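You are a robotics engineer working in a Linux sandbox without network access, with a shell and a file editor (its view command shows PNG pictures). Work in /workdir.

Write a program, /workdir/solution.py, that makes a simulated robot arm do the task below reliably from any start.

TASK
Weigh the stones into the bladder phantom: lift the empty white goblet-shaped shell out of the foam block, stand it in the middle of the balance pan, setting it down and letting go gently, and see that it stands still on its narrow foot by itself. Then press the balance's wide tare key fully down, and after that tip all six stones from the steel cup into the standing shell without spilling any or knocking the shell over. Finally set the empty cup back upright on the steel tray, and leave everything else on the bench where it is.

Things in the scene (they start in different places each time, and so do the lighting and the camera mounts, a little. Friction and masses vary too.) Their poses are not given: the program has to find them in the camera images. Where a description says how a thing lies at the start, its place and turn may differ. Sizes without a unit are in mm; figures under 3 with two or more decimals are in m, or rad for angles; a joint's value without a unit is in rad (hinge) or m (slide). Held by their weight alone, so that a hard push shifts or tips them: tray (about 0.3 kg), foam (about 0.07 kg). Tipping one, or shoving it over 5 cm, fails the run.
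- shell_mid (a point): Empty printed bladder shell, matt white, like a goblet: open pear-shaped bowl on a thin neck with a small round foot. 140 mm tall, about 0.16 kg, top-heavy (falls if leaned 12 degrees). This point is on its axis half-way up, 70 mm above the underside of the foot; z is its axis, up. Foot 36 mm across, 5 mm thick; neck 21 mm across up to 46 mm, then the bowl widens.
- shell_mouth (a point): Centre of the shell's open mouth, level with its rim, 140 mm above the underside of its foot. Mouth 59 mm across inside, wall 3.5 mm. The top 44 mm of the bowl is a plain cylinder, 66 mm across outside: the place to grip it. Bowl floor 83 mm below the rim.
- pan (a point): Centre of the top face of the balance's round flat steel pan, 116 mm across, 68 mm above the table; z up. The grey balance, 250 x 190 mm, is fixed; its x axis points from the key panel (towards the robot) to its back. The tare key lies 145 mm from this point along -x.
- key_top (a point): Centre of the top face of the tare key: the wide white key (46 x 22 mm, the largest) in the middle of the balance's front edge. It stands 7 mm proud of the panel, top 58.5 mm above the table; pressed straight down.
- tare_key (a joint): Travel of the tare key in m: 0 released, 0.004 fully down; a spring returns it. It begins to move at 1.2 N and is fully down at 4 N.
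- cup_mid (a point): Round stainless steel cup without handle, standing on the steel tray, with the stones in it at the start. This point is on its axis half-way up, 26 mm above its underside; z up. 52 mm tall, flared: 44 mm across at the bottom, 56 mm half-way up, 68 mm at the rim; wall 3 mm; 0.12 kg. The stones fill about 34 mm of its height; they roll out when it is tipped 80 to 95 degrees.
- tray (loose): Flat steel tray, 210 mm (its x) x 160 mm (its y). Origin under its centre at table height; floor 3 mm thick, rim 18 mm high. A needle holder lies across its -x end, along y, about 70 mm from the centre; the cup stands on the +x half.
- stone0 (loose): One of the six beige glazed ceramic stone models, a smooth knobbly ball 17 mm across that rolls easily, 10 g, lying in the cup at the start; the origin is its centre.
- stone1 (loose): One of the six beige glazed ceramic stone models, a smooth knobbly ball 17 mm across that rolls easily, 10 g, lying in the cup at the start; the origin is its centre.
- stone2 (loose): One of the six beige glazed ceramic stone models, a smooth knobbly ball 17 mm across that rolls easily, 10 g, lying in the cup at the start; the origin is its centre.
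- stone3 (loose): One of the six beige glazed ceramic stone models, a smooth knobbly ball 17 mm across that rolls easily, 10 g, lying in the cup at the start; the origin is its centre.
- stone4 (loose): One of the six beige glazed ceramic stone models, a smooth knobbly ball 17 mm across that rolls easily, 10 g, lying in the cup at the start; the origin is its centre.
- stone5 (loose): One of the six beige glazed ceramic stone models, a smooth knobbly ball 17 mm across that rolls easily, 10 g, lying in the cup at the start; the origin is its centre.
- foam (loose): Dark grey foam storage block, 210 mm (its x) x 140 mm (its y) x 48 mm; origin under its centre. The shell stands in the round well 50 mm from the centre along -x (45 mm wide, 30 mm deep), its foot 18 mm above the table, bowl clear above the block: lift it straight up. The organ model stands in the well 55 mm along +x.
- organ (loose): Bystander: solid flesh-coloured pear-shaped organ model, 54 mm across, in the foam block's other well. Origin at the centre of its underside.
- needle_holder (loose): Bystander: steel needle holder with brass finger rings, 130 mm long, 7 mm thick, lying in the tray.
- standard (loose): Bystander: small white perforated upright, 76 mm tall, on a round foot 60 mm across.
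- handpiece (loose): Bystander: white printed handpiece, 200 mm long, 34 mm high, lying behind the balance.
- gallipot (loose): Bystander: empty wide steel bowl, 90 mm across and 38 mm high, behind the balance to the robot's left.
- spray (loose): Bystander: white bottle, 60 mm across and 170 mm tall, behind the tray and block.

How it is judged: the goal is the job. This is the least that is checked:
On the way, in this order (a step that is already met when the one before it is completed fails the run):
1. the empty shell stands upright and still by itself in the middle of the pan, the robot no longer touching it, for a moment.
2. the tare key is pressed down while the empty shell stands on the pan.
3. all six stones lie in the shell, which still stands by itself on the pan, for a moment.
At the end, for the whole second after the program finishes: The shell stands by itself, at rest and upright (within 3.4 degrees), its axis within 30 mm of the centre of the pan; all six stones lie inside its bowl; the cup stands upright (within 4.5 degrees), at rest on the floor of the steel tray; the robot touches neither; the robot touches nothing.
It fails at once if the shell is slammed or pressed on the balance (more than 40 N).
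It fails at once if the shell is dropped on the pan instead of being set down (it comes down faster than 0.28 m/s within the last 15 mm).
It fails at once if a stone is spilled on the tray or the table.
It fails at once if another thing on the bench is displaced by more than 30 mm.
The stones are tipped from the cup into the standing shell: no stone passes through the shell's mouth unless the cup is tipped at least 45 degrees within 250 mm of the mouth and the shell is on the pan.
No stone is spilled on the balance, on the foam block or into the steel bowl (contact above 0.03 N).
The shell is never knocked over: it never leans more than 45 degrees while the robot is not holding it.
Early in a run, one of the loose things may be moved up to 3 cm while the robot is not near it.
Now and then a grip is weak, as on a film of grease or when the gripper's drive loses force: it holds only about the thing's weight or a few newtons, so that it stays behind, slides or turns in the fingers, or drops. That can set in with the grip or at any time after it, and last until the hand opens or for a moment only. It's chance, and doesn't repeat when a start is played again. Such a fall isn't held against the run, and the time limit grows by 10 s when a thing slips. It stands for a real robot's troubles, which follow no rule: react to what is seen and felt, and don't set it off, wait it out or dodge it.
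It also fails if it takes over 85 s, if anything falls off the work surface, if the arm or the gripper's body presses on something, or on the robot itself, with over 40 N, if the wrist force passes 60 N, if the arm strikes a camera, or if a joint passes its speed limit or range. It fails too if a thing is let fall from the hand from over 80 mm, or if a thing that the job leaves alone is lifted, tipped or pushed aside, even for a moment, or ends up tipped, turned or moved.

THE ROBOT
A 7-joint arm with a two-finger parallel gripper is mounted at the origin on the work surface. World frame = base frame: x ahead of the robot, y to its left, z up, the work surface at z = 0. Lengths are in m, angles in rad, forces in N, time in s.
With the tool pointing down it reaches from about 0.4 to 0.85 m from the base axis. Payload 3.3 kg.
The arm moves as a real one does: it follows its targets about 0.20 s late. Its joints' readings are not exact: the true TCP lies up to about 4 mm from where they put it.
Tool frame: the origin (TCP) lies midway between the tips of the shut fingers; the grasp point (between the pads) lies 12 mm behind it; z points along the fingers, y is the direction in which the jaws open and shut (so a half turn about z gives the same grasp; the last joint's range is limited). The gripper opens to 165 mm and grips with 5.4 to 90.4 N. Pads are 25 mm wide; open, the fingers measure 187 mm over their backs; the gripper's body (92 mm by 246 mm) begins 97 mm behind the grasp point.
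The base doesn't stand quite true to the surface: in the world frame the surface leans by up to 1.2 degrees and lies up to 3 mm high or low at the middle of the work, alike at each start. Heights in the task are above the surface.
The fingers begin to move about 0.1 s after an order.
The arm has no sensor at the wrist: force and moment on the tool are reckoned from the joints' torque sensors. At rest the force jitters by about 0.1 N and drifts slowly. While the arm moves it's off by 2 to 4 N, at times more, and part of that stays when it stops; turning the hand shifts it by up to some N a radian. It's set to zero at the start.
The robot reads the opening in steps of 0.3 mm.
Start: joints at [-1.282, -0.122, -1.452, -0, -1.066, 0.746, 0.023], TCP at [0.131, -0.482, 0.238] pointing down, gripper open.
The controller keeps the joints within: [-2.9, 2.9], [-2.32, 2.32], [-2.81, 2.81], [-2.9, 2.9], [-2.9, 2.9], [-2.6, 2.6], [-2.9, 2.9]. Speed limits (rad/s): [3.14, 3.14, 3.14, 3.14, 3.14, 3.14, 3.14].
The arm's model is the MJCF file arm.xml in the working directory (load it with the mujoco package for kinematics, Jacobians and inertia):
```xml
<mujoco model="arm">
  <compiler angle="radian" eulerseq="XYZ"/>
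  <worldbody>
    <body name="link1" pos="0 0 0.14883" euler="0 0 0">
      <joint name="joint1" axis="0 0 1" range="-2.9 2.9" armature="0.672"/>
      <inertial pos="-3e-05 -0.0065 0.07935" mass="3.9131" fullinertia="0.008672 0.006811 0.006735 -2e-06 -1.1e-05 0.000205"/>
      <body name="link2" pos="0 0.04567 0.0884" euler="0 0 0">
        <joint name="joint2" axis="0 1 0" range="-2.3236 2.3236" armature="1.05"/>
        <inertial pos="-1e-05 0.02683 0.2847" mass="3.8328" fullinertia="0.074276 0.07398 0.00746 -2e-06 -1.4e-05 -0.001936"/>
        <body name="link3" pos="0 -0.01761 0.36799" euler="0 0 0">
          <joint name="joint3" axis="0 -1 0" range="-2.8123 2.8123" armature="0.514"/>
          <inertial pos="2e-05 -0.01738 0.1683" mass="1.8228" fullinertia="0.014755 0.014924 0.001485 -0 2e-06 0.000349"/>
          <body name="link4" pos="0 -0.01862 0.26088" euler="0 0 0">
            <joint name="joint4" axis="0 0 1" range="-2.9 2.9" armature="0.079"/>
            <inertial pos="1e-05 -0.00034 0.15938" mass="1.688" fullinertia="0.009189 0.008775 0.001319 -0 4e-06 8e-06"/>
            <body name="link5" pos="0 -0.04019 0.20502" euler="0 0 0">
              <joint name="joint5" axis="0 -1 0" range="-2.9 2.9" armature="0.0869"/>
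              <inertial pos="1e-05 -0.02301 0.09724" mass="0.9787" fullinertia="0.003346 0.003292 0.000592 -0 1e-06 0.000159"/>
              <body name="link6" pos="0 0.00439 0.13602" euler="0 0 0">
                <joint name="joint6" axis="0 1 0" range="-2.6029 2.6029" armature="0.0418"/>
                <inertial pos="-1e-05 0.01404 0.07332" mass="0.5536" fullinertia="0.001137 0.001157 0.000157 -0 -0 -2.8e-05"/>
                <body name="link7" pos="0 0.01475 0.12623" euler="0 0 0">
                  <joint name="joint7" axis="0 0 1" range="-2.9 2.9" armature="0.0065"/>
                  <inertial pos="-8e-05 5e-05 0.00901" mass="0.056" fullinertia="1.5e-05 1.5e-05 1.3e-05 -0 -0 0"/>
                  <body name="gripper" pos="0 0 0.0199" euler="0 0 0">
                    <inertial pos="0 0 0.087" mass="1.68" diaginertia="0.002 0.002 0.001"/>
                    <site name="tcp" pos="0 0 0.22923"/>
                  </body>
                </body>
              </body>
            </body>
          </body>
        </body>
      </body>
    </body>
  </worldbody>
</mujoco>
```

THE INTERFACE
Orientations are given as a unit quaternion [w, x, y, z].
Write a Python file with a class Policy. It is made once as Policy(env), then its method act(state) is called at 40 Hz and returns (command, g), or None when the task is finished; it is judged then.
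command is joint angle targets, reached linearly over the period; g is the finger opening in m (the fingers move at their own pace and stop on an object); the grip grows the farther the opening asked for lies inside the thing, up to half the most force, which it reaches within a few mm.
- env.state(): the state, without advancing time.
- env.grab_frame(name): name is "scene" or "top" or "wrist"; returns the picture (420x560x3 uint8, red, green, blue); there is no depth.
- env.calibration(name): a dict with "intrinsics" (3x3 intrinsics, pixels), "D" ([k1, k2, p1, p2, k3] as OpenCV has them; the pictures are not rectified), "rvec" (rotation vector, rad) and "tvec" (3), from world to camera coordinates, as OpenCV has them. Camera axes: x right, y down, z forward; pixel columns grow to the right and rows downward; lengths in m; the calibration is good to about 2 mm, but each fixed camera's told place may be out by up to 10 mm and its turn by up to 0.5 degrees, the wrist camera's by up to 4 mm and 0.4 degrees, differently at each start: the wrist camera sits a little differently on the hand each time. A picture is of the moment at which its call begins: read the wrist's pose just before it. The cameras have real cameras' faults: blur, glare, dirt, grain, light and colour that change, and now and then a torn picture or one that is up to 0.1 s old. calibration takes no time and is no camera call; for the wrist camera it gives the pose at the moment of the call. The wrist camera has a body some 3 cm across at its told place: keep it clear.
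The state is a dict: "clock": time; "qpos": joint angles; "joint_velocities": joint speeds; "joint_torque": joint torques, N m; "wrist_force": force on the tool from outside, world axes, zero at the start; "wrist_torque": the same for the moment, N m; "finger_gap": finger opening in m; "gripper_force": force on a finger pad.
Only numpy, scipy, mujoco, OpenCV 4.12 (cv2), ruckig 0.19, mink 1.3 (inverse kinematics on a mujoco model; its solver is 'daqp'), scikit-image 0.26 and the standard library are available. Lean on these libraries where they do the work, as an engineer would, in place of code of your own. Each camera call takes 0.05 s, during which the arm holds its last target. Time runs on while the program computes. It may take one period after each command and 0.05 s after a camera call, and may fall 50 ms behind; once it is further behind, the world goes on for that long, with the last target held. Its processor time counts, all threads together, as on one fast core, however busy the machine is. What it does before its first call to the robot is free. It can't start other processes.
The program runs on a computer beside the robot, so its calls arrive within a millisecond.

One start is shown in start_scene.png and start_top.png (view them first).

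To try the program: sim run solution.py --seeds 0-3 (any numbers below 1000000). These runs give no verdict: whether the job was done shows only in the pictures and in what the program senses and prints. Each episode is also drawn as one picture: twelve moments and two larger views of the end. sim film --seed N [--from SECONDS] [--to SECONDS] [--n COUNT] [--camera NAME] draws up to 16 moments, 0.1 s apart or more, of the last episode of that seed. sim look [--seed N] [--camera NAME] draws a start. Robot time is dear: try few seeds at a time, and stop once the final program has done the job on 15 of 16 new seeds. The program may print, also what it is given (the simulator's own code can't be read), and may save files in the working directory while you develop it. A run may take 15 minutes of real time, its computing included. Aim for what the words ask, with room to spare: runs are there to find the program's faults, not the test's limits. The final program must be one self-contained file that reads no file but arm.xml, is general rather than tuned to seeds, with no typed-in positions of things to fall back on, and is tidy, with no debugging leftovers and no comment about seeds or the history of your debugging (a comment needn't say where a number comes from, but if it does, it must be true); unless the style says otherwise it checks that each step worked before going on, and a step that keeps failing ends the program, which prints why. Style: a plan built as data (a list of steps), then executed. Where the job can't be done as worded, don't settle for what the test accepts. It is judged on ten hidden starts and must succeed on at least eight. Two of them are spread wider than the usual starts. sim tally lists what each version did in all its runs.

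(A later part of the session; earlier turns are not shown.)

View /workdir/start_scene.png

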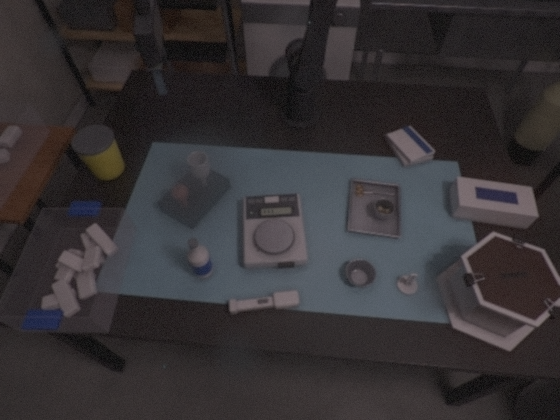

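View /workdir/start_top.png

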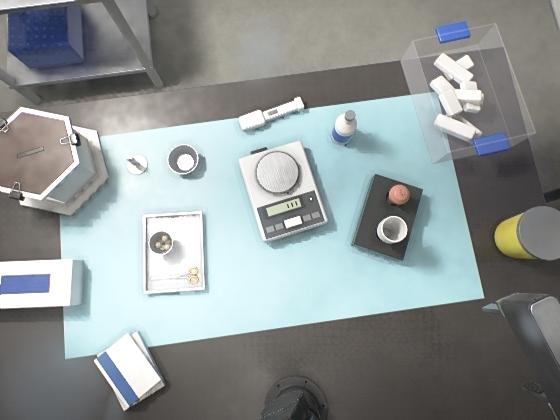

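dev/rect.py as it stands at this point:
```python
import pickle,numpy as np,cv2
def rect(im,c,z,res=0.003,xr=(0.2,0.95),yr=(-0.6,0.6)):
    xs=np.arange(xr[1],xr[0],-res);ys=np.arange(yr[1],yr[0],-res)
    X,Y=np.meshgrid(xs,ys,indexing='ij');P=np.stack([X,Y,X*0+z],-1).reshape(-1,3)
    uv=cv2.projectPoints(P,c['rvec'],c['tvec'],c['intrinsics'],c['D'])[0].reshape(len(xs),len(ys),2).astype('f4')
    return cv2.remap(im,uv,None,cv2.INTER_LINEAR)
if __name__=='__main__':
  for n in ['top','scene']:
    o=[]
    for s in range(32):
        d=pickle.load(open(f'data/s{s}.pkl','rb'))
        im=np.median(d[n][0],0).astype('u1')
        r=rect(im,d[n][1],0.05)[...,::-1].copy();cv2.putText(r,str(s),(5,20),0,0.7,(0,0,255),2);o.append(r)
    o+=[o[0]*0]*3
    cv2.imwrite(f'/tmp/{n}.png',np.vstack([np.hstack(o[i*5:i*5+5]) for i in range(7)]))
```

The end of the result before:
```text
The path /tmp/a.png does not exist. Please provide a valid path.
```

```bash
cd /workdir; python dev/coarse.py
```

View /tmp/a.png

```text
[ 0.79789907  0.623      -0.032      -0.2443461 ] 0.5671770572662354
[0.86609483 0.602      0.073      0.2443461 ] 0.5305840969085693
[ 0.86038733  0.59       -0.032       0.03490659] 0.5304033756256104
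[ 0.95318252  0.617       0.031      -0.13962634] 0.5246620178222656
[ WARN:0@2.353] global loadsave.cpp:1063 imwrite_ Unsupported depth image for selected encoder is fallbacked to CV_8U.
```

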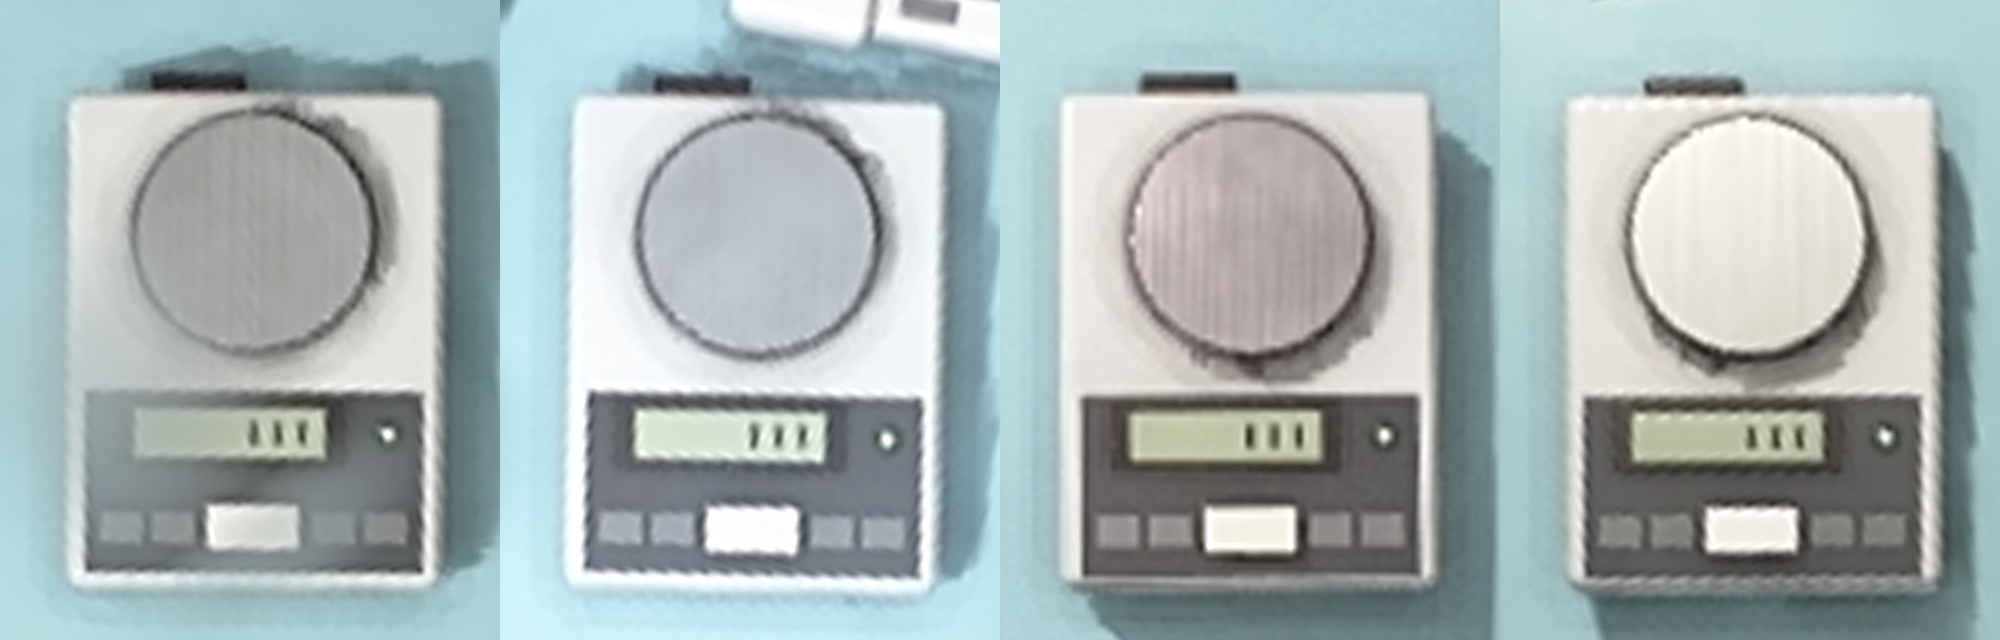

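```bash
cd /workdir; cat > dev/base.py <<'E'
import cv2
import mink
import mujoco
import numpy as np
import ruckig
from scipy import fft
from scipy.optimize import least_squares
from scipy.spatial.transform import Rotation

cv2.setNumThreads(1)
DT = 0.025
UP = np.array([0.0, 0.0, 1.0])


class View:
    """A picture with the pose of the camera that took it."""

    def __init__(self, image, calibration):
        self.image = np.asarray(image, np.float32)
        self.K = np.asarray(calibration["intrinsics"], float)
        self.D = np.asarray(calibration["D"], float)
        self.R = Rotation.from_rotvec(np.ravel(calibration["rvec"])).as_matrix()
        self.eye = -self.R.T @ np.ravel(calibration["tvec"])

    def project(self, points):
        p = (points - self.eye) @ self.R.T
        depth = np.maximum(p[..., 2], 1e-3)
        x, y = p[..., 0] / depth, p[..., 1] / depth
        k1, k2, p1, p2, k3 = self.D
        r2 = np.minimum(x * x + y * y, 1.5)
        s = 1 + r2 * (k1 + r2 * (k2 + r2 * k3))
        u = x * s + 2 * p1 * x * y + p2 * (r2 + 2 * x * x)
        v = y * s + 2 * p2 * x * y + p1 * (r2 + 2 * y * y)
        return np.stack([u * self.K[0, 0] + self.K[0, 2], v * self.K[1, 1] + self.K[1, 2]], -1)

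    def sample(self, points):
        return cv2.remap(self.image, self.project(points).astype(np.float32), None,
                         cv2.INTER_LINEAR, borderMode=cv2.BORDER_REPLICATE)


def circle(radius, x=0.0):
    a = np.linspace(0, 2 * np.pi, int(2 * np.pi * radius / 0.001), endpoint=False)
    return np.c_[x + radius * np.cos(a), radius * np.sin(a), a]


def box(length, width, x=0.0):
    u = np.arange(-length / 2 + 0.002, length / 2 - 0.0015, 0.001)
    v = np.arange(-width / 2 + 0.002, width / 2 - 0.0015, 0.001)
    return np.vstack([np.c_[x + u, 0 * u + s * width / 2, 0 * u + np.pi / 2] for s in (-1, 1)]
                     + [np.c_[0 * v + x + s * length / 2, v, 0 * v] for s in (-1, 1)])


class Grid:
    def __init__(self, centre, half, step):
        self.step = step
        self.shape = tuple(fft.next_fast_len(int(2 * h / step)) for h in half)
        index = np.stack(np.meshgrid(*map(np.arange, self.shape), indexing="ij"), -1)
        self.xy = np.asarray(centre[:2]) + (index - np.array(self.shape) // 2) * step

    def edges(self, view, z):
        flat = view.sample(np.dstack([self.xy, np.full(self.shape, z)]))
        flat = cv2.GaussianBlur(flat, (0, 0), 0.7)
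        gx, gy = cv2.Sobel(flat, -1, 0, 1), cv2.Sobel(flat, -1, 1, 0)
        xx, yy, xy = (gx * gx).sum(-1), (gy * gy).sum(-1), (gx * gy).sum(-1)
        power = xx + yy
        scale = power + 0.5 * cv2.blur(power, (15, 15)) + 4 * np.median(power) + 1
        return fft.fft2(((xx - yy + 2j * xy) / scale).astype(np.complex64))

    def stencil(self, outline, yaw):
        c, s = np.cos(yaw), np.sin(yaw)
        cell = np.rint(outline[:, :2] @ [[c, s], [-s, c]] / self.step).astype(int) % self.shape
        kernel = np.zeros(self.shape, np.complex64)
        np.add.at(kernel, tuple(cell.T), np.exp(2j * (outline[:, 2] + yaw)) / len(outline))
        return fft.fft2(kernel).conj()

    def scores(self, view, parts, yaws):
        edges = [w * self.edges(view, z) for z, _, w in parts]
        return np.array([fft.ifft2(sum(e * self.stencil(o, yaw) for e, (_, o, _) in zip(edges, parts))).real for yaw in yaws])
E
cat > dev/c2.py <<'E'
from base import *
import pickle,time
from rect import rect
G=Grid((0.55,0),(0.4,0.68),0.004)
BAL=[(0.068,circle(.058),.35),(0.058,box(.022,.046,-.145),.15),(0.052,box(.09,.17,-.122),.25),(0.052,box(.25,.19,-.05),.25)]
FOAM=[(0.048,box(.21,.14),.6),(0.158,circle(.032,-.05),.4)]
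TRAY=[(0.018,box(.208,.158),1)]
CUP=[(0.055,circle(.033),1)]
def best(S,yaws,mask=None):
    k=np.ones((7,7),'u1')
    T=sum(np.array([cv2.dilate(s,k) for s in Sc]) for Sc in S)+0.2*S[0]
    if mask is not None:T=T*mask
    i=np.unravel_index(T.argmax(),T.shape)
    far=np.linalg.norm(G.xy-G.xy[i[1:]],axis=-1)>0.06
    return np.r_[G.xy[i[1:]],yaws[i[0]],T[i]/2.2,(T*far).max()/2.2]
def local(p,xy):
    d=xy-p[:2];c,s=np.cos(p[2]),np.sin(p[2]);return np.abs(d@[[c,-s],[s,c]])
o=[];np.set_printoptions(precision=2,suppress=True,linewidth=200)
for s in range(32):
    d=pickle.load(open(f'data/s{s}.pkl','rb'))
    V=[View(np.median(d[n][0],0),d[n][1]) for n in('top','scene')]
    t=time.time()
    y1=np.radians(np.arange(-60,61,4));y2=np.radians(np.arange(-90,90,4))
    b=best([G.scores(v,BAL,y1) for v in V],y1)
    free=(local(b,G.xy+0.05*np.array([np.cos(b[2]),np.sin(b[2])]))>[.17,.14]).any(-1)
    f=best([G.scores(v,FOAM,y2) for v in V],y2,free)
    free&=np.linalg.norm(G.xy-f[:2],axis=-1)>.13
    tr=best([G.scores(v,TRAY,y2) for v in V],y2,free)
    c=best([G.scores(v,CUP,[0]) for v in V],[0],(local(tr,G.xy)<[.09,.065]).all(-1))
    print(s,b,f,tr,c,round(time.time()-t,2))
    r=rect(V[0].image.astype('u1'),d['top'][1],0.05)[...,::-1].copy()
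    for p in(b,f,tr,c):
        q=(int((.6-p[1])/.003),int((.95-p[0])/.003));cv2.circle(r,q,3,(0,0,255),-1);cv2.line(r,q,(int(q[0]-20*np.sin(p[2])),int(q[1]-20*np.cos(p[2]))),(0,0,255))
    o.append(r)
o+=[o[0]*0]*3
cv2.imwrite(f'/tmp/a.png',np.vstack([np.hstack(o[i*5:i*5+5]) for i in range(7)]))
E
python dev/c2.py
```

View /tmp/a.png

```text
0 [ 0.62 -0.03 -0.21  0.59  0.25] [ 0.57  0.32 -0.1   0.58  0.4 ] [ 0.59 -0.37  0.1   0.59  0.43] [ 0.61 -0.36  0.    0.52  0.28] 0.52
1 [0.61 0.07 0.21 0.62 0.29] [0.42 0.28 0.17 0.58 0.32] [ 0.4  -0.35 -0.03  0.57  0.36] [ 0.42 -0.36  0.    0.42  0.31] 0.51
2 [ 0.61 -0.03 -0.21  0.61  0.26] [ 0.56  0.22 -0.59  0.6   0.34] [ 0.42 -0.41 -0.17  0.56  0.41] [ 0.45 -0.4   0.    0.46  0.21] 0.49
3 [ 0.59 -0.03  0.07  0.6   0.25] [0.53 0.42 0.24 0.5  0.36] [ 0.43 -0.33 -0.17  0.61  0.44] [ 0.48 -0.35  0.    0.43  0.26] 0.48
4 [ 0.63 -0.01 -0.21  0.63  0.27] [ 0.45  0.31 -0.1   0.58  0.38] [ 0.53 -0.28 -0.17  0.64  0.42] [ 0.57 -0.29  0.    0.62  0.3 ] 0.48
5 [ 0.63  0.03 -0.07  0.62  0.26] [ 0.45 -0.29  0.24  0.64  0.31] [ 0.4   0.28 -0.24  0.56  0.46] [0.42 0.3  0.   0.53 0.36] 0.48
6 [ 0.61 -0.02 -0.07  0.65  0.26] [ 0.39 -0.29  0.38  0.64  0.34] [ 0.61  0.32 -0.1   0.62  0.47] [0.62 0.3  0.   0.6  0.3 ] 0.48
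7 [ 0.61  0.03 -0.14  0.59  0.28] [ 0.47  0.3  -0.24  0.52  0.31] [ 0.42 -0.43  0.17  0.62  0.45] [ 0.46 -0.42  0.    0.43  0.32] 0.48
8 [0.61 0.05 0.14 0.66 0.24] [ 0.55 -0.3  -0.17  0.63  0.35] [ 0.55  0.41 -0.1   0.59  0.53] [0.57 0.41 0.   0.47 0.26] 0.5
9 [ 0.64 -0.01  0.14  0.59  0.25] [ 0.48 -0.32  0.03  0.54  0.35] [0.55 0.23 0.24 0.58 0.48] [0.59 0.26 0.   0.49 0.28] 0.5
10 [ 0.63 -0.03 -0.14  0.59  0.26] [ 0.4   0.29 -0.1   0.54  0.31] [ 0.38 -0.23  0.17  0.63  0.48] [ 0.42 -0.24  0.    0.57  0.26] 0.52
11 [ 0.58 -0.01 -0.21  0.54  0.21] [ 0.47 -0.32 -0.17  0.59  0.3 ] [ 0.49  0.23 -0.17  0.58  0.42] [0.51 0.23 0.   0.56 0.27] 0.52
12 [ 0.6   0.04 -0.14  0.61  0.28] [ 0.53  0.33 -0.03  0.6   0.32] [ 0.45 -0.18 -0.17  0.63  0.42] [ 0.5  -0.16  0.    0.51  0.27] 0.51
13 [ 0.64  0.04 -0.14  0.62  0.3 ] [0.45 0.35 0.45 0.47 0.36] [ 0.49 -0.22 -0.24  0.6   0.44] [ 0.54 -0.2   0.    0.57  0.25] 0.52
14 [0.63 0.   0.21 0.61 0.25] [ 0.47 -0.33 -0.03  0.49  0.35] [0.45 0.21 0.1  0.65 0.43] [0.51 0.22 0.   0.49 0.27] 0.54
15 [ 0.62  0.03 -0.21  0.61  0.28] [ 0.5  -0.29  0.31  0.55  0.3 ] [ 0.41  0.4  -0.1   0.56  0.44] [0.46 0.4  0.   0.49 0.24] 0.52
16 [ 0.61 -0.02 -0.07  0.6   0.23] [0.43 0.4  0.17 0.54 0.33] [ 0.49 -0.26  0.17  0.63  0.33] [ 0.5  -0.26  0.    0.47  0.28] 0.52
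17 [ 0.63 -0.03 -0.07  0.59  0.28] [ 0.49 -0.36  0.31  0.55  0.37] [0.52 0.39 0.03 0.63 0.41] [0.55 0.41 0.   0.56 0.34] 0.52
18 [ 0.61  0.02 -0.21  0.58  0.24] [ 0.41 -0.26  0.1   0.66  0.36] [0.5  0.42 0.03 0.69 0.39] [0.54 0.44 0.   0.41 0.25] 0.53
19 [ 0.61  0.04 -0.21  0.63  0.27] [ 0.47 -0.28 -0.03  0.6   0.42] [0.53 0.42 0.03 0.67 0.43] [0.55 0.44 0.   0.5  0.32] 0.5
20 [ 0.6  -0.01  0.    0.69  0.2 ] [ 0.52 -0.39 -0.17  0.57  0.32] [0.44 0.35 0.24 0.5  0.44] [0.47 0.37 0.   0.47 0.22] 0.52
21 [ 0.63  0.01 -0.21  0.6   0.24] [ 0.6  -0.25  0.31  0.54  0.36] [ 0.55  0.4  -0.17  0.59  0.42] [0.6  0.4  0.   0.49 0.32] 0.53
22 [ 0.6  -0.03  0.07  0.63  0.25] [ 0.38 -0.4  -0.52  0.53  0.4 ] [0.54 0.25 0.17 0.68 0.4 ] [0.56 0.24 0.   0.62 0.32] 0.53
23 [ 0.62 -0.   -0.21  0.62  0.27] [ 0.49  0.37 -0.31  0.54  0.3 ] [ 0.39 -0.41 -0.1   0.54  0.37] [ 0.42 -0.42  0.    0.45  0.26] 0.53
24 [0.59 0.   0.   0.62 0.26] [ 0.55  0.32 -0.31  0.61  0.3 ] [ 0.39 -0.22 -0.17  0.6   0.41] [ 0.43 -0.22  0.    0.49  0.28] 0.54
25 [ 0.59 -0.06 -0.07  0.56  0.22] [0.42 0.21 0.17 0.59 0.32] [ 0.42 -0.37  0.17  0.62  0.39] [ 0.44 -0.38  0.    0.4   0.32] 0.49
26 [ 0.61 -0.02  0.07  0.6   0.28] [ 0.41 -0.24 -0.24  0.54  0.34] [ 0.45  0.28 -0.17  0.58  0.37] [0.49 0.28 0.   0.62 0.29] 0.5
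27 [ 0.63 -0.02 -0.07  0.58  0.21] [ 0.57  0.41 -0.45  0.58  0.3 ] [ 0.41 -0.25 -0.17  0.62  0.43] [ 0.46 -0.28  0.    0.43  0.29] 0.5
28 [ 0.63  0.04 -0.21  0.62  0.26] [0.4  0.34 0.45 0.54 0.31] [ 0.49 -0.21  0.24  0.65  0.44] [ 0.52 -0.23  0.    0.58  0.31] 0.5
29 [ 0.59 -0.01 -0.14  0.6   0.28] [ 0.49  0.25 -0.1   0.55  0.34] [ 0.41 -0.32 -0.03  0.61  0.44] [ 0.43 -0.32  0.    0.5   0.28] 0.51
30 [ 0.59 -0.01  0.07  0.6   0.25] [ 0.38 -0.3   0.03  0.61  0.34] [ 0.58  0.35 -0.17  0.57  0.42] [0.61 0.32 0.   0.55 0.26] 0.52
31 [ 0.64 -0.04  0.    0.69  0.31] [0.54 0.18 0.1  0.65 0.36] [ 0.47 -0.32 -0.17  0.6   0.45] [ 0.5  -0.32  0.    0.53  0.32] 0.52
```

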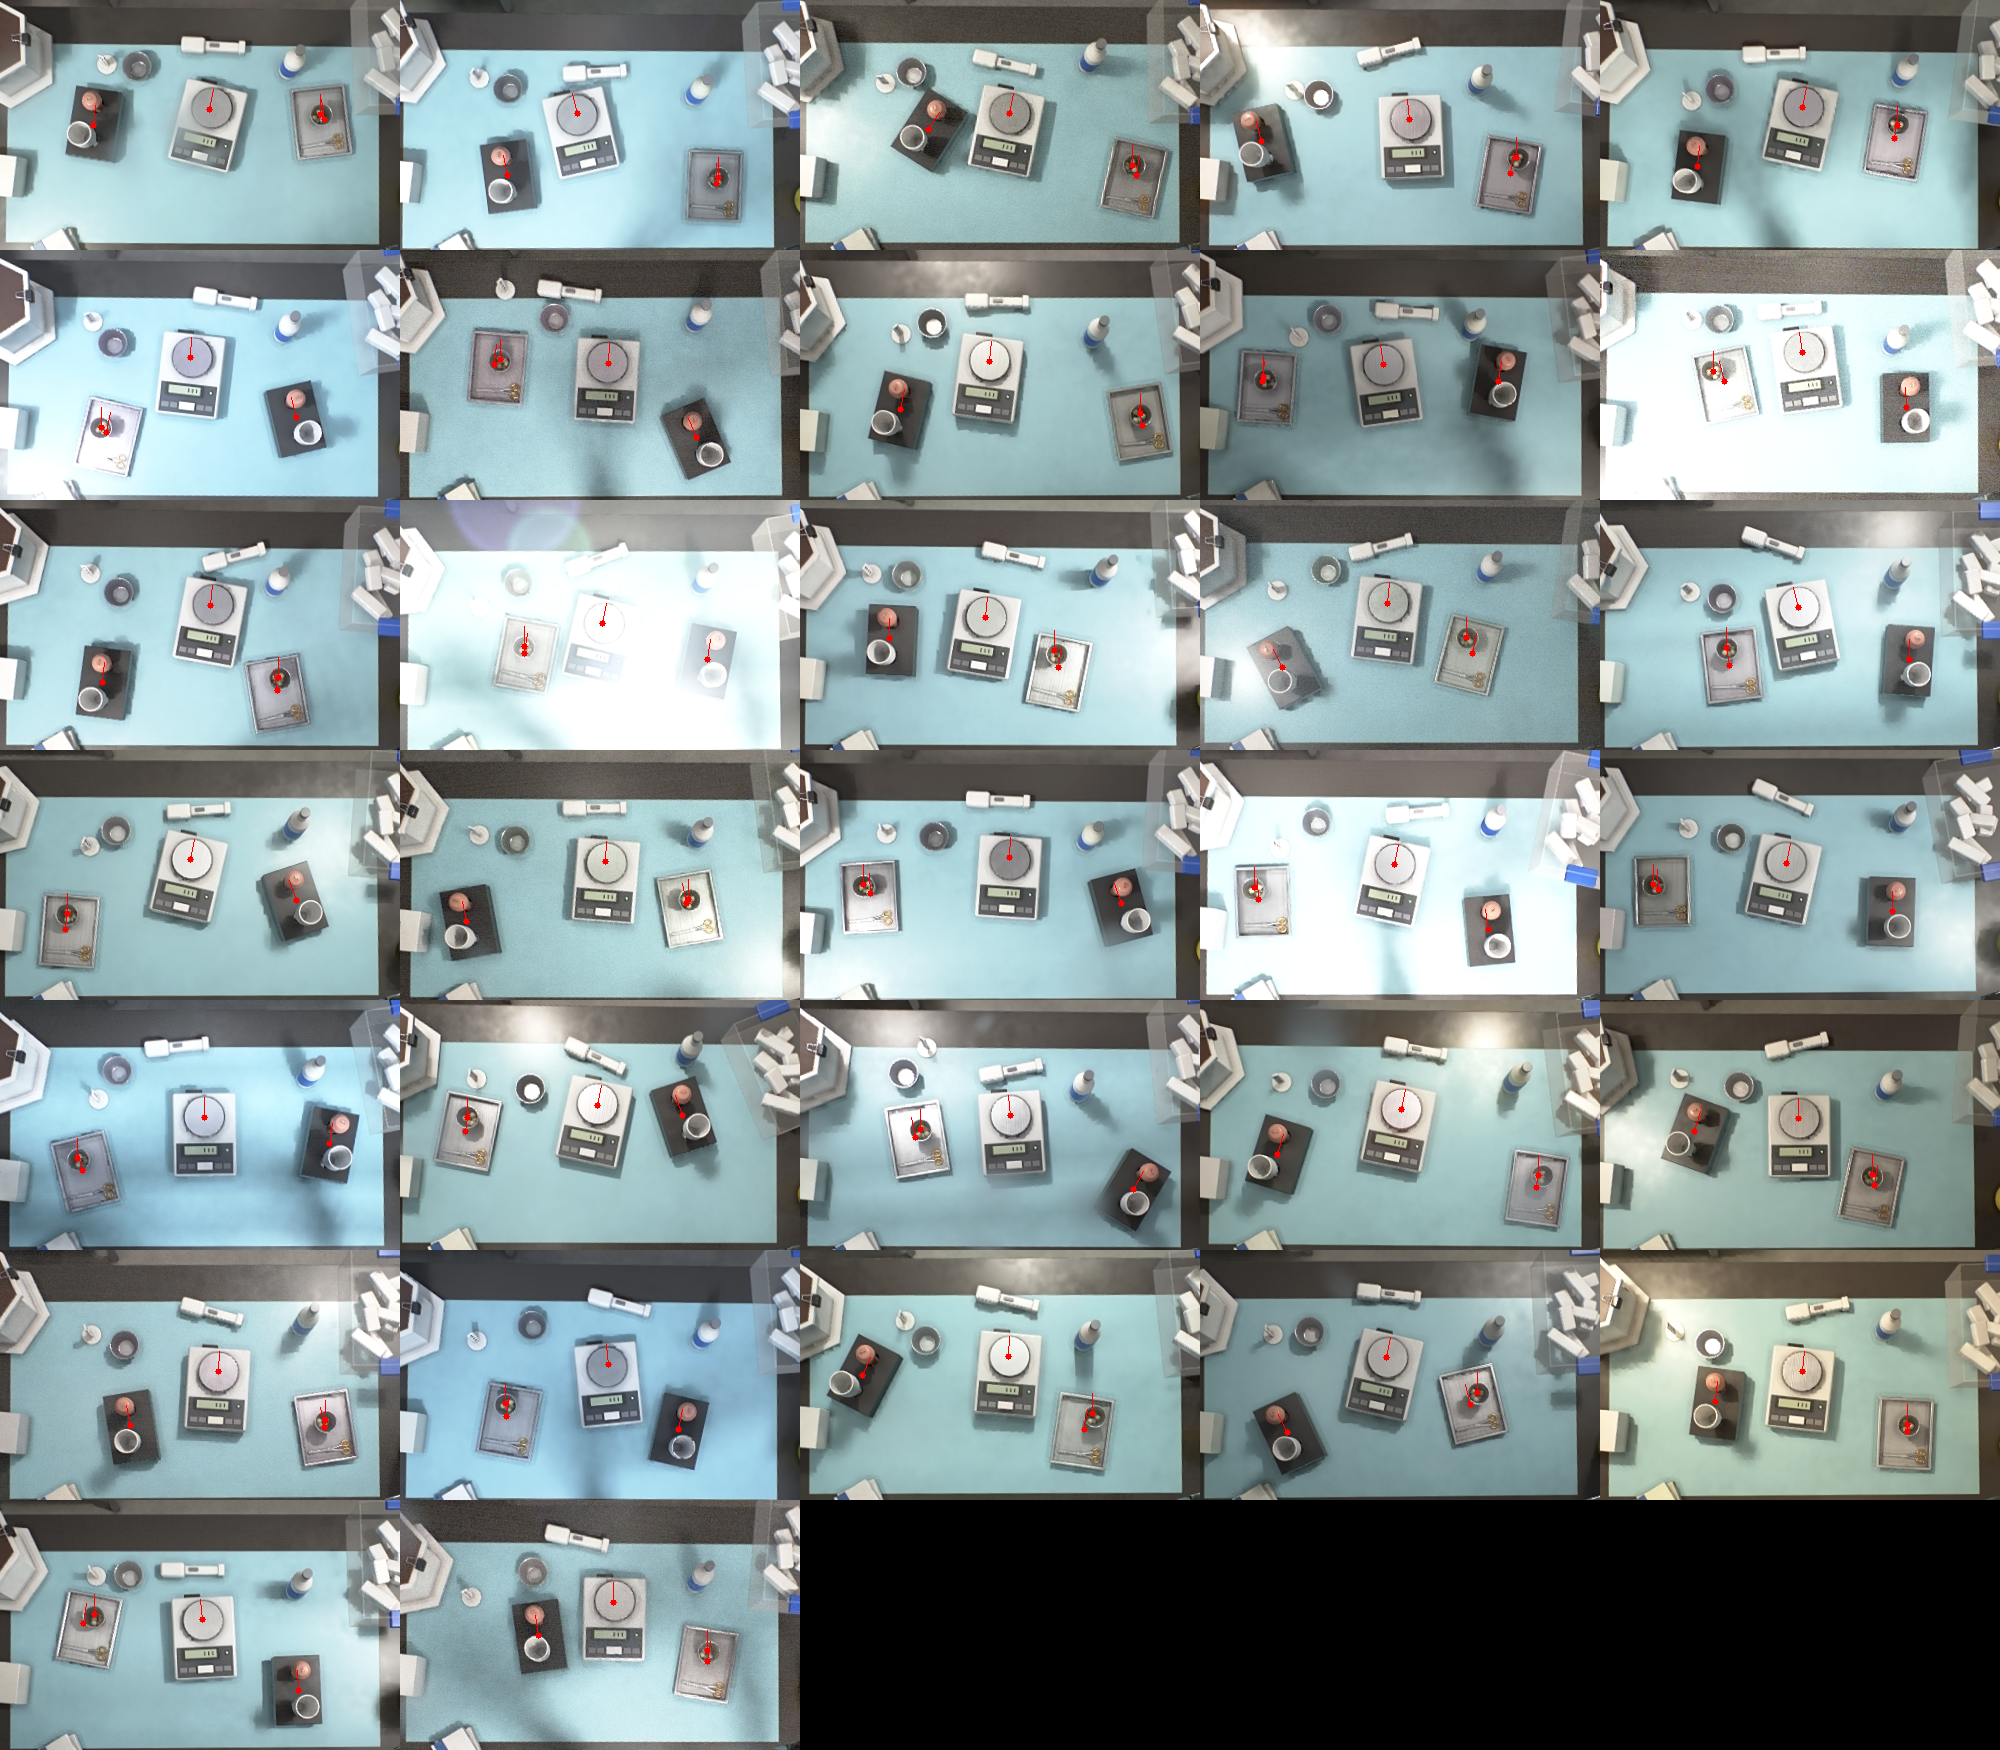

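```bash
cd /workdir; cat >> dev/base.py <<'E'


def heading(yaw):
    return np.array([np.cos(yaw), np.sin(yaw), 0.0])


def hand_rotation(yaw, pitch):
    """Tool axes with the camera on the side of `yaw` and the fingers swung `pitch` towards it."""
    return Rotation.from_euler("ZY", [yaw, np.pi - pitch]).as_matrix()


class Kinematics:
    POSTURE = np.array([0.0, 0.0, -1.3, 0.0, -1.0, 0.8, 0.0])
    def __init__(self):
        self.model = mujoco.MjModel.from_xml_path("arm.xml")
        self.data = mujoco.MjData(self.model)
        self.config = mink.Configuration(self.model)
        self.tool = mink.FrameTask("tcp", "site", position_cost=1.0, orientation_cost=0.5)
        self.posture = mink.PostureTask(self.model, cost=np.array([1, 1, 1, 1, 1, 1, 0.3]) * 2e-3)
        self.posture.set_target(self.POSTURE)
        self.limits = [mink.ConfigurationLimit(self.model, min_distance_from_limits=0.08)]

    def forward(self, q):
        self.data.qpos[:] = q
        mujoco.mj_kinematics(self.model, self.data)
        return self.data.site_xpos[0].copy(), self.data.site_xmat[0].reshape(3, 3).copy()

    def inverse(self, position, rotation, q, iterations=2):
        self.config.update(q)
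        self.tool.set_target(mink.SE3.from_rotation_and_translation(mink.SO3.from_matrix(rotation), position))
        for _ in range(iterations):
            v = mink.solve_ik(self.config, [self.tool, self.posture], 1.0, "daqp", damping=1e-4, limits=self.limits)
            self.config.integrate_inplace(v, 1.0)
        return self.config.q
E
cat > dev/ik.py <<'E'
from base import *
import time
np.set_printoptions(precision=2,suppress=True,linewidth=200)
K=Kinematics();q0=np.array([-1.282,-.122,-1.452,0,-1.066,.746,.023])
def go(q,a,b,n=60):
    m=0
    for s in np.linspace(0,1,n):
        x=a+(b-a)*s;q2=K.inverse(x[:3],hand_rotation(*x[3:]),q);m=max(m,np.abs(q2-q).max()*n);q=q2
    p,R=K.forward(q);print(b,q,'err',round(np.linalg.norm(p-b[:3])*1e3,2),'rate',round(m,1),'j5',K.data.xpos[5],'j6',K.data.xpos[6],'j3',K.data.xpos[3]);return q
s=np.array([.131,-.48,.236,-1.305,0])
for yaw in [60,90,120,150,-90,-120]:
    print(yaw);y=np.radians(yaw)
    W=[s,[.45,.4,.25,.72,.52],[.45,.4,.03,.72,.52],[.45,.4,.25,.72,.52],[.6,0,.28,y,.52],[.6,0,.28,y,0],[.6,0,.26,y,-.8],[.6,0,.25,y,-1.5]]
    q=q0;t=time.time()
    for a,b in zip(W,W[1:]):q=go(q,np.array(a),np.array(b))
    print((time.time()-t)/420)
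E
python dev/ik.py
```

```text
60
[0.45 0.4  0.25 0.72 0.52] [ 0.76 -0.41 -1.79 -0.02 -0.89  0.35  0.04] err 0.01 rate 4.5 j5 [0.25 0.19 0.66] j6 [0.32 0.27 0.58] j3 [-0.13 -0.08  0.57]
[0.45 0.4  0.03 0.72 0.52] [ 0.76 -0.31 -2.14 -0.03 -0.71  0.08  0.06] err 0.02 rate 0.4 j5 [0.27 0.21 0.47] j6 [0.32 0.27 0.36] j3 [-0.1  -0.06  0.59]
[0.45 0.4  0.25 0.72 0.52] [ 0.76 -0.41 -1.79 -0.02 -0.89  0.35  0.04] err 0.01 rate 0.4 j5 [0.25 0.19 0.66] j6 [0.32 0.27 0.58] j3 [-0.13 -0.08  0.57]
[0.6  0.   0.28 1.05 0.52] [-0.4  -0.07 -1.44  0.52 -0.96  0.72 -1.36] err 0.0 rate 1.8 j5 [ 0.39 -0.19  0.68] j6 [ 0.5  -0.17  0.6 ] j3 [-0.01  0.04  0.6 ]
[0.6  0.   0.28 1.05 0.  ] [ 0.02  0.13 -1.14 -0.   -0.97  0.9  -1.03] err 0.0 rate 0.6 j5 [ 0.49 -0.02  0.74] j6 [ 0.6  -0.01  0.66] j3 [0.05 0.03 0.6 ]
[ 0.6   0.    0.26  1.05 -0.8 ] [ 0.4   0.62 -0.84 -0.6  -0.92  1.36 -0.91] err 0.02 rate 0.7 j5 [0.63 0.24 0.61] j6 [0.74 0.22 0.53] j3 [0.19 0.11 0.54]
[ 0.6   0.    0.25  1.05 -1.5 ] [ 0.5   1.01 -0.79 -1.1  -0.85  1.67 -1.05] err 0.04 rate 0.5 j5 [0.68 0.36 0.36] j6 [0.79 0.32 0.29] j3 [0.26 0.17 0.43]
0.00016993624823434013
90
[0.45 0.4  0.25 0.72 0.52] [ 0.76 -0.41 -1.79 -0.02 -0.89  0.35  0.04] err 0.01 rate 4.5 j5 [0.25 0.19 0.66] j6 [0.32 0.27 0.58] j3 [-0.13 -0.08  0.57]
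[0.45 0.4  0.03 0.72 0.52] [ 0.76 -0.31 -2.14 -0.03 -0.71  0.08  0.06] err 0.02 rate 0.4 j5 [0.27 0.21 0.47] j6 [0.32 0.27 0.36] j3 [-0.1  -0.06  0.59]
[0.45 0.4  0.25 0.72 0.52] [ 0.76 -0.41 -1.79 -0.02 -0.89  0.35  0.04] err 0.01 rate 0.4 j5 [0.25 0.19 0.66] j6 [0.32 0.27 0.58] j3 [-0.13 -0.08  0.57]
[0.6  0.   0.28 1.57 0.52] [-0.38  0.2  -1.16  0.52 -0.98  0.96 -1.79] err 0.01 rate 2.7 j5 [ 0.49 -0.22  0.68] j6 [ 0.6 -0.2  0.6] j3 [ 0.08 -0.    0.6 ]
[0.6  0.   0.28 1.57 0.  ] [ 0.02  0.13 -1.14 -0.   -0.97  0.9  -1.55] err 0.0 rate 0.6 j5 [ 0.49 -0.02  0.74] j6 [ 0.6  -0.01  0.66] j3 [0.05 0.03 0.6 ]
[ 0.6   0.    0.26  1.57 -0.8 ] [ 0.55  0.31 -1.26 -0.72 -0.98  0.97 -1.18] err 0.01 rate 0.9 j5 [0.5  0.28 0.62] j6 [0.61 0.26 0.53] j3 [0.08 0.08 0.59]
[ 0.6   0.    0.25  1.57 -1.5 ] [ 0.71  0.66 -1.34 -1.15 -1.04  1.12 -0.98] err 0.01 rate 0.5 j5 [0.51 0.43 0.36] j6 [0.61 0.37 0.29] j3 [0.15 0.17 0.53]
0.00016758101327078682
120
[0.45 0.4  0.25 0.72 0.52] [ 0.76 -0.41 -1.79 -0.02 -0.89  0.35  0.04] err 0.01 rate 4.5 j5 [0.25 0.19 0.66] j6 [0.32 0.27 0.58] j3 [-0.13 -0.08  0.57]
[0.45 0.4  0.03 0.72 0.52] [ 0.76 -0.31 -2.14 -0.03 -0.71  0.08  0.06] err 0.02 rate 0.4 j5 [0.27 0.21 0.47] j6 [0.32 0.27 0.36] j3 [-0.1  -0.06  0.59]
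[0.45 0.4  0.25 0.72 0.52] [ 0.76 -0.41 -1.79 -0.02 -0.89  0.35  0.04] err 0.01 rate 0.4 j5 [0.25 0.19 0.66] j6 [0.32 0.27 0.58] j3 [-0.13 -0.08  0.57]
[0.6  0.   0.28 2.09 0.52] [-0.28  0.44 -0.86  0.43 -0.97  1.21 -2.19] err 0.02 rate 3.6 j5 [ 0.58 -0.2   0.68] j6 [ 0.69 -0.17  0.6 ] j3 [ 0.16 -0.02  0.57]
[0.6  0.   0.28 2.09 0.  ] [ 0.02  0.13 -1.14 -0.   -0.97  0.9  -2.08] err 0.0 rate 0.5 j5 [ 0.49 -0.02  0.74] j6 [ 0.6  -0.01  0.66] j3 [0.05 0.03 0.6 ]
[ 0.6   0.    0.26  2.09 -0.8 ] [ 0.63 -0.07 -1.68 -0.8  -0.97  0.65 -1.47] err 0.01 rate 0.8 j5 [0.37 0.24 0.62] j6 [0.47 0.23 0.53] j3 [-0.04  0.01  0.6 ]
[ 0.6   0.    0.25  2.09 -1.5 ] [ 0.88  0.24 -1.95 -1.3  -1.06  0.76 -0.91] err 0.0 rate 0.7 j5 [0.31 0.37 0.36] j6 [0.42 0.33 0.29] j3 [0.03 0.08 0.6 ]
0.00016597736449468702
150
[0.45 0.4  0.25 0.72 0.52] [ 0.76 -0.41 -1.79 -0.02 -0.89  0.35  0.04] err 0.01 rate 4.5 j5 [0.25 0.19 0.66] j6 [0.32 0.27 0.58] j3 [-0.13 -0.08  0.57]
[0.45 0.4  0.03 0.72 0.52] [ 0.76 -0.31 -2.14 -0.03 -0.71  0.08  0.06] err 0.02 rate 0.4 j5 [0.27 0.21 0.47] j6 [0.32 0.27 0.36] j3 [-0.1  -0.06  0.59]
[0.45 0.4  0.25 0.72 0.52] [ 0.76 -0.41 -1.79 -0.02 -0.89  0.35  0.04] err 0.01 rate 0.4 j5 [0.25 0.19 0.66] j6 [0.32 0.27 0.58] j3 [-0.13 -0.08  0.57]
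[0.6  0.   0.28 2.62 0.52] [-0.14  0.61 -0.64  0.26 -0.92  1.44 -2.62] err 0.03 rate 4.5 j5 [ 0.65 -0.12  0.67] j6 [ 0.76 -0.11  0.6 ] j3 [ 0.21 -0.    0.54]
[0.6  0.   0.28 2.62 0.  ] [ 0.02  0.13 -1.14 -0.   -0.96  0.91 -2.6 ] err 0.0 rate 0.6 j5 [ 0.49 -0.02  0.74] j6 [ 0.6  -0.01  0.66] j3 [0.05 0.03 0.6 ]
[ 0.6   0.    0.26  2.62 -0.8 ] [ 0.55 -0.48 -2.01 -0.73 -0.9   0.36 -1.96] err 0.01 rate 1.1 j5 [0.26 0.14 0.61] j6 [0.37 0.13 0.53] j3 [-0.16 -0.06  0.56]
[ 0.6   0.    0.25  2.62 -1.5 ] [ 0.9  -0.38 -2.58 -1.6  -0.95  0.46 -0.94] err 0.02 rate 1.1 j5 [0.15 0.21 0.34] j6 [0.28 0.19 0.29] j3 [-0.11 -0.09  0.58]
0.00016673973628452847
-90
[0.45 0.4  0.25 0.72 0.52] [ 0.76 -0.41 -1.79 -0.02 -0.89  0.35  0.04] err 0.01 rate 4.5 j5 [0.25 0.19 0.66] j6 [0.32 0.27 0.58] j3 [-0.13 -0.08  0.57]
[0.45 0.4  0.03 0.72 0.52] [ 0.76 -0.31 -2.14 -0.03 -0.71  0.08  0.06] err 0.02 rate 0.4 j5 [0.27 0.21 0.47] j6 [0.32 0.27 0.36] j3 [-0.1  -0.06  0.59]
[0.45 0.4  0.25 0.72 0.52] [ 0.76 -0.41 -1.79 -0.02 -0.89  0.35  0.04] err 0.01 rate 0.4 j5 [0.25 0.19 0.66] j6 [0.32 0.27 0.58] j3 [-0.13 -0.08  0.57]
[ 0.6   0.    0.28 -1.57  0.52] [ 0.4   0.21 -1.19 -0.51 -0.98  0.95  1.84] err 0.01 rate 2.9 j5 [0.5  0.18 0.7 ] j6 [0.6  0.17 0.61] j3 [0.06 0.06 0.6 ]
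[ 0.6   0.    0.28 -1.57  0.  ] [ 0.02  0.13 -1.14  0.   -0.97  0.9   1.59] err 0.0 rate 0.6 j5 [ 0.49 -0.02  0.74] j6 [ 0.6  -0.01  0.66] j3 [0.05 0.03 0.6 ]
[ 0.6   0.    0.26 -1.57 -0.8 ] [-0.53  0.3  -1.22  0.74 -0.99  1.    1.22] err 0.01 rate 0.9 j5 [ 0.49 -0.31  0.59] j6 [ 0.59 -0.28  0.51] j3 [ 0.11 -0.03  0.59]
[ 0.6   0.    0.25 -1.57 -1.5 ] [-0.71  0.65 -1.29  1.19 -1.04  1.16  1.05] err 0.01 rate 0.5 j5 [ 0.48 -0.43  0.33] j6 [ 0.59 -0.38  0.26] j3 [ 0.19 -0.13  0.53]
0.00016683680670601981
-120
[0.45 0.4  0.25 0.72 0.52] [ 0.76 -0.41 -1.79 -0.02 -0.89  0.35  0.04] err 0.01 rate 4.5 j5 [0.25 0.19 0.66] j6 [0.32 0.27 0.58] j3 [-0.13 -0.08  0.57]
[0.45 0.4  0.03 0.72 0.52] [ 0.76 -0.31 -2.14 -0.03 -0.71  0.08  0.06] err 0.02 rate 0.4 j5 [0.27 0.21 0.47] j6 [0.32 0.27 0.36] j3 [-0.1  -0.06  0.59]
[0.45 0.4  0.25 0.72 0.52] [ 0.76 -0.41 -1.79 -0.02 -0.89  0.35  0.04] err 0.01 rate 0.4 j5 [0.25 0.19 0.66] j6 [0.32 0.27 0.58] j3 [-0.13 -0.08  0.57]
[ 0.6   0.    0.28 -2.09  0.52] [ 0.31  0.45 -0.89 -0.42 -0.96  1.2   2.23] err 0.01 rate 3.8 j5 [0.59 0.16 0.69] j6 [0.7  0.15 0.61] j3 [0.14 0.07 0.57]
[ 0.6   0.    0.28 -2.09  0.  ] [ 0.02  0.13 -1.14  0.   -0.97  0.9   2.11] err 0.0 rate 0.5 j5 [ 0.49 -0.02  0.74] j6 [ 0.6  -0.01  0.66] j3 [0.05 0.03 0.6 ]
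[ 0.6   0.    0.26 -2.09 -0.8 ] [-0.61 -0.08 -1.63  0.8  -0.97  0.67  1.53] err 0.01 rate 0.9 j5 [ 0.35 -0.27  0.58] j6 [ 0.46 -0.24  0.51] j3 [-0.01  0.04  0.6 ]
[ 0.6   0.    0.25 -2.09 -1.5 ] [-0.89  0.23 -1.89  1.31 -1.06  0.79  0.98] err 0.0 rate 0.7 j5 [ 0.29 -0.36  0.32] j6 [ 0.41 -0.32  0.26] j3 [ 0.07 -0.05  0.6 ]
0.00016401041121709913
```

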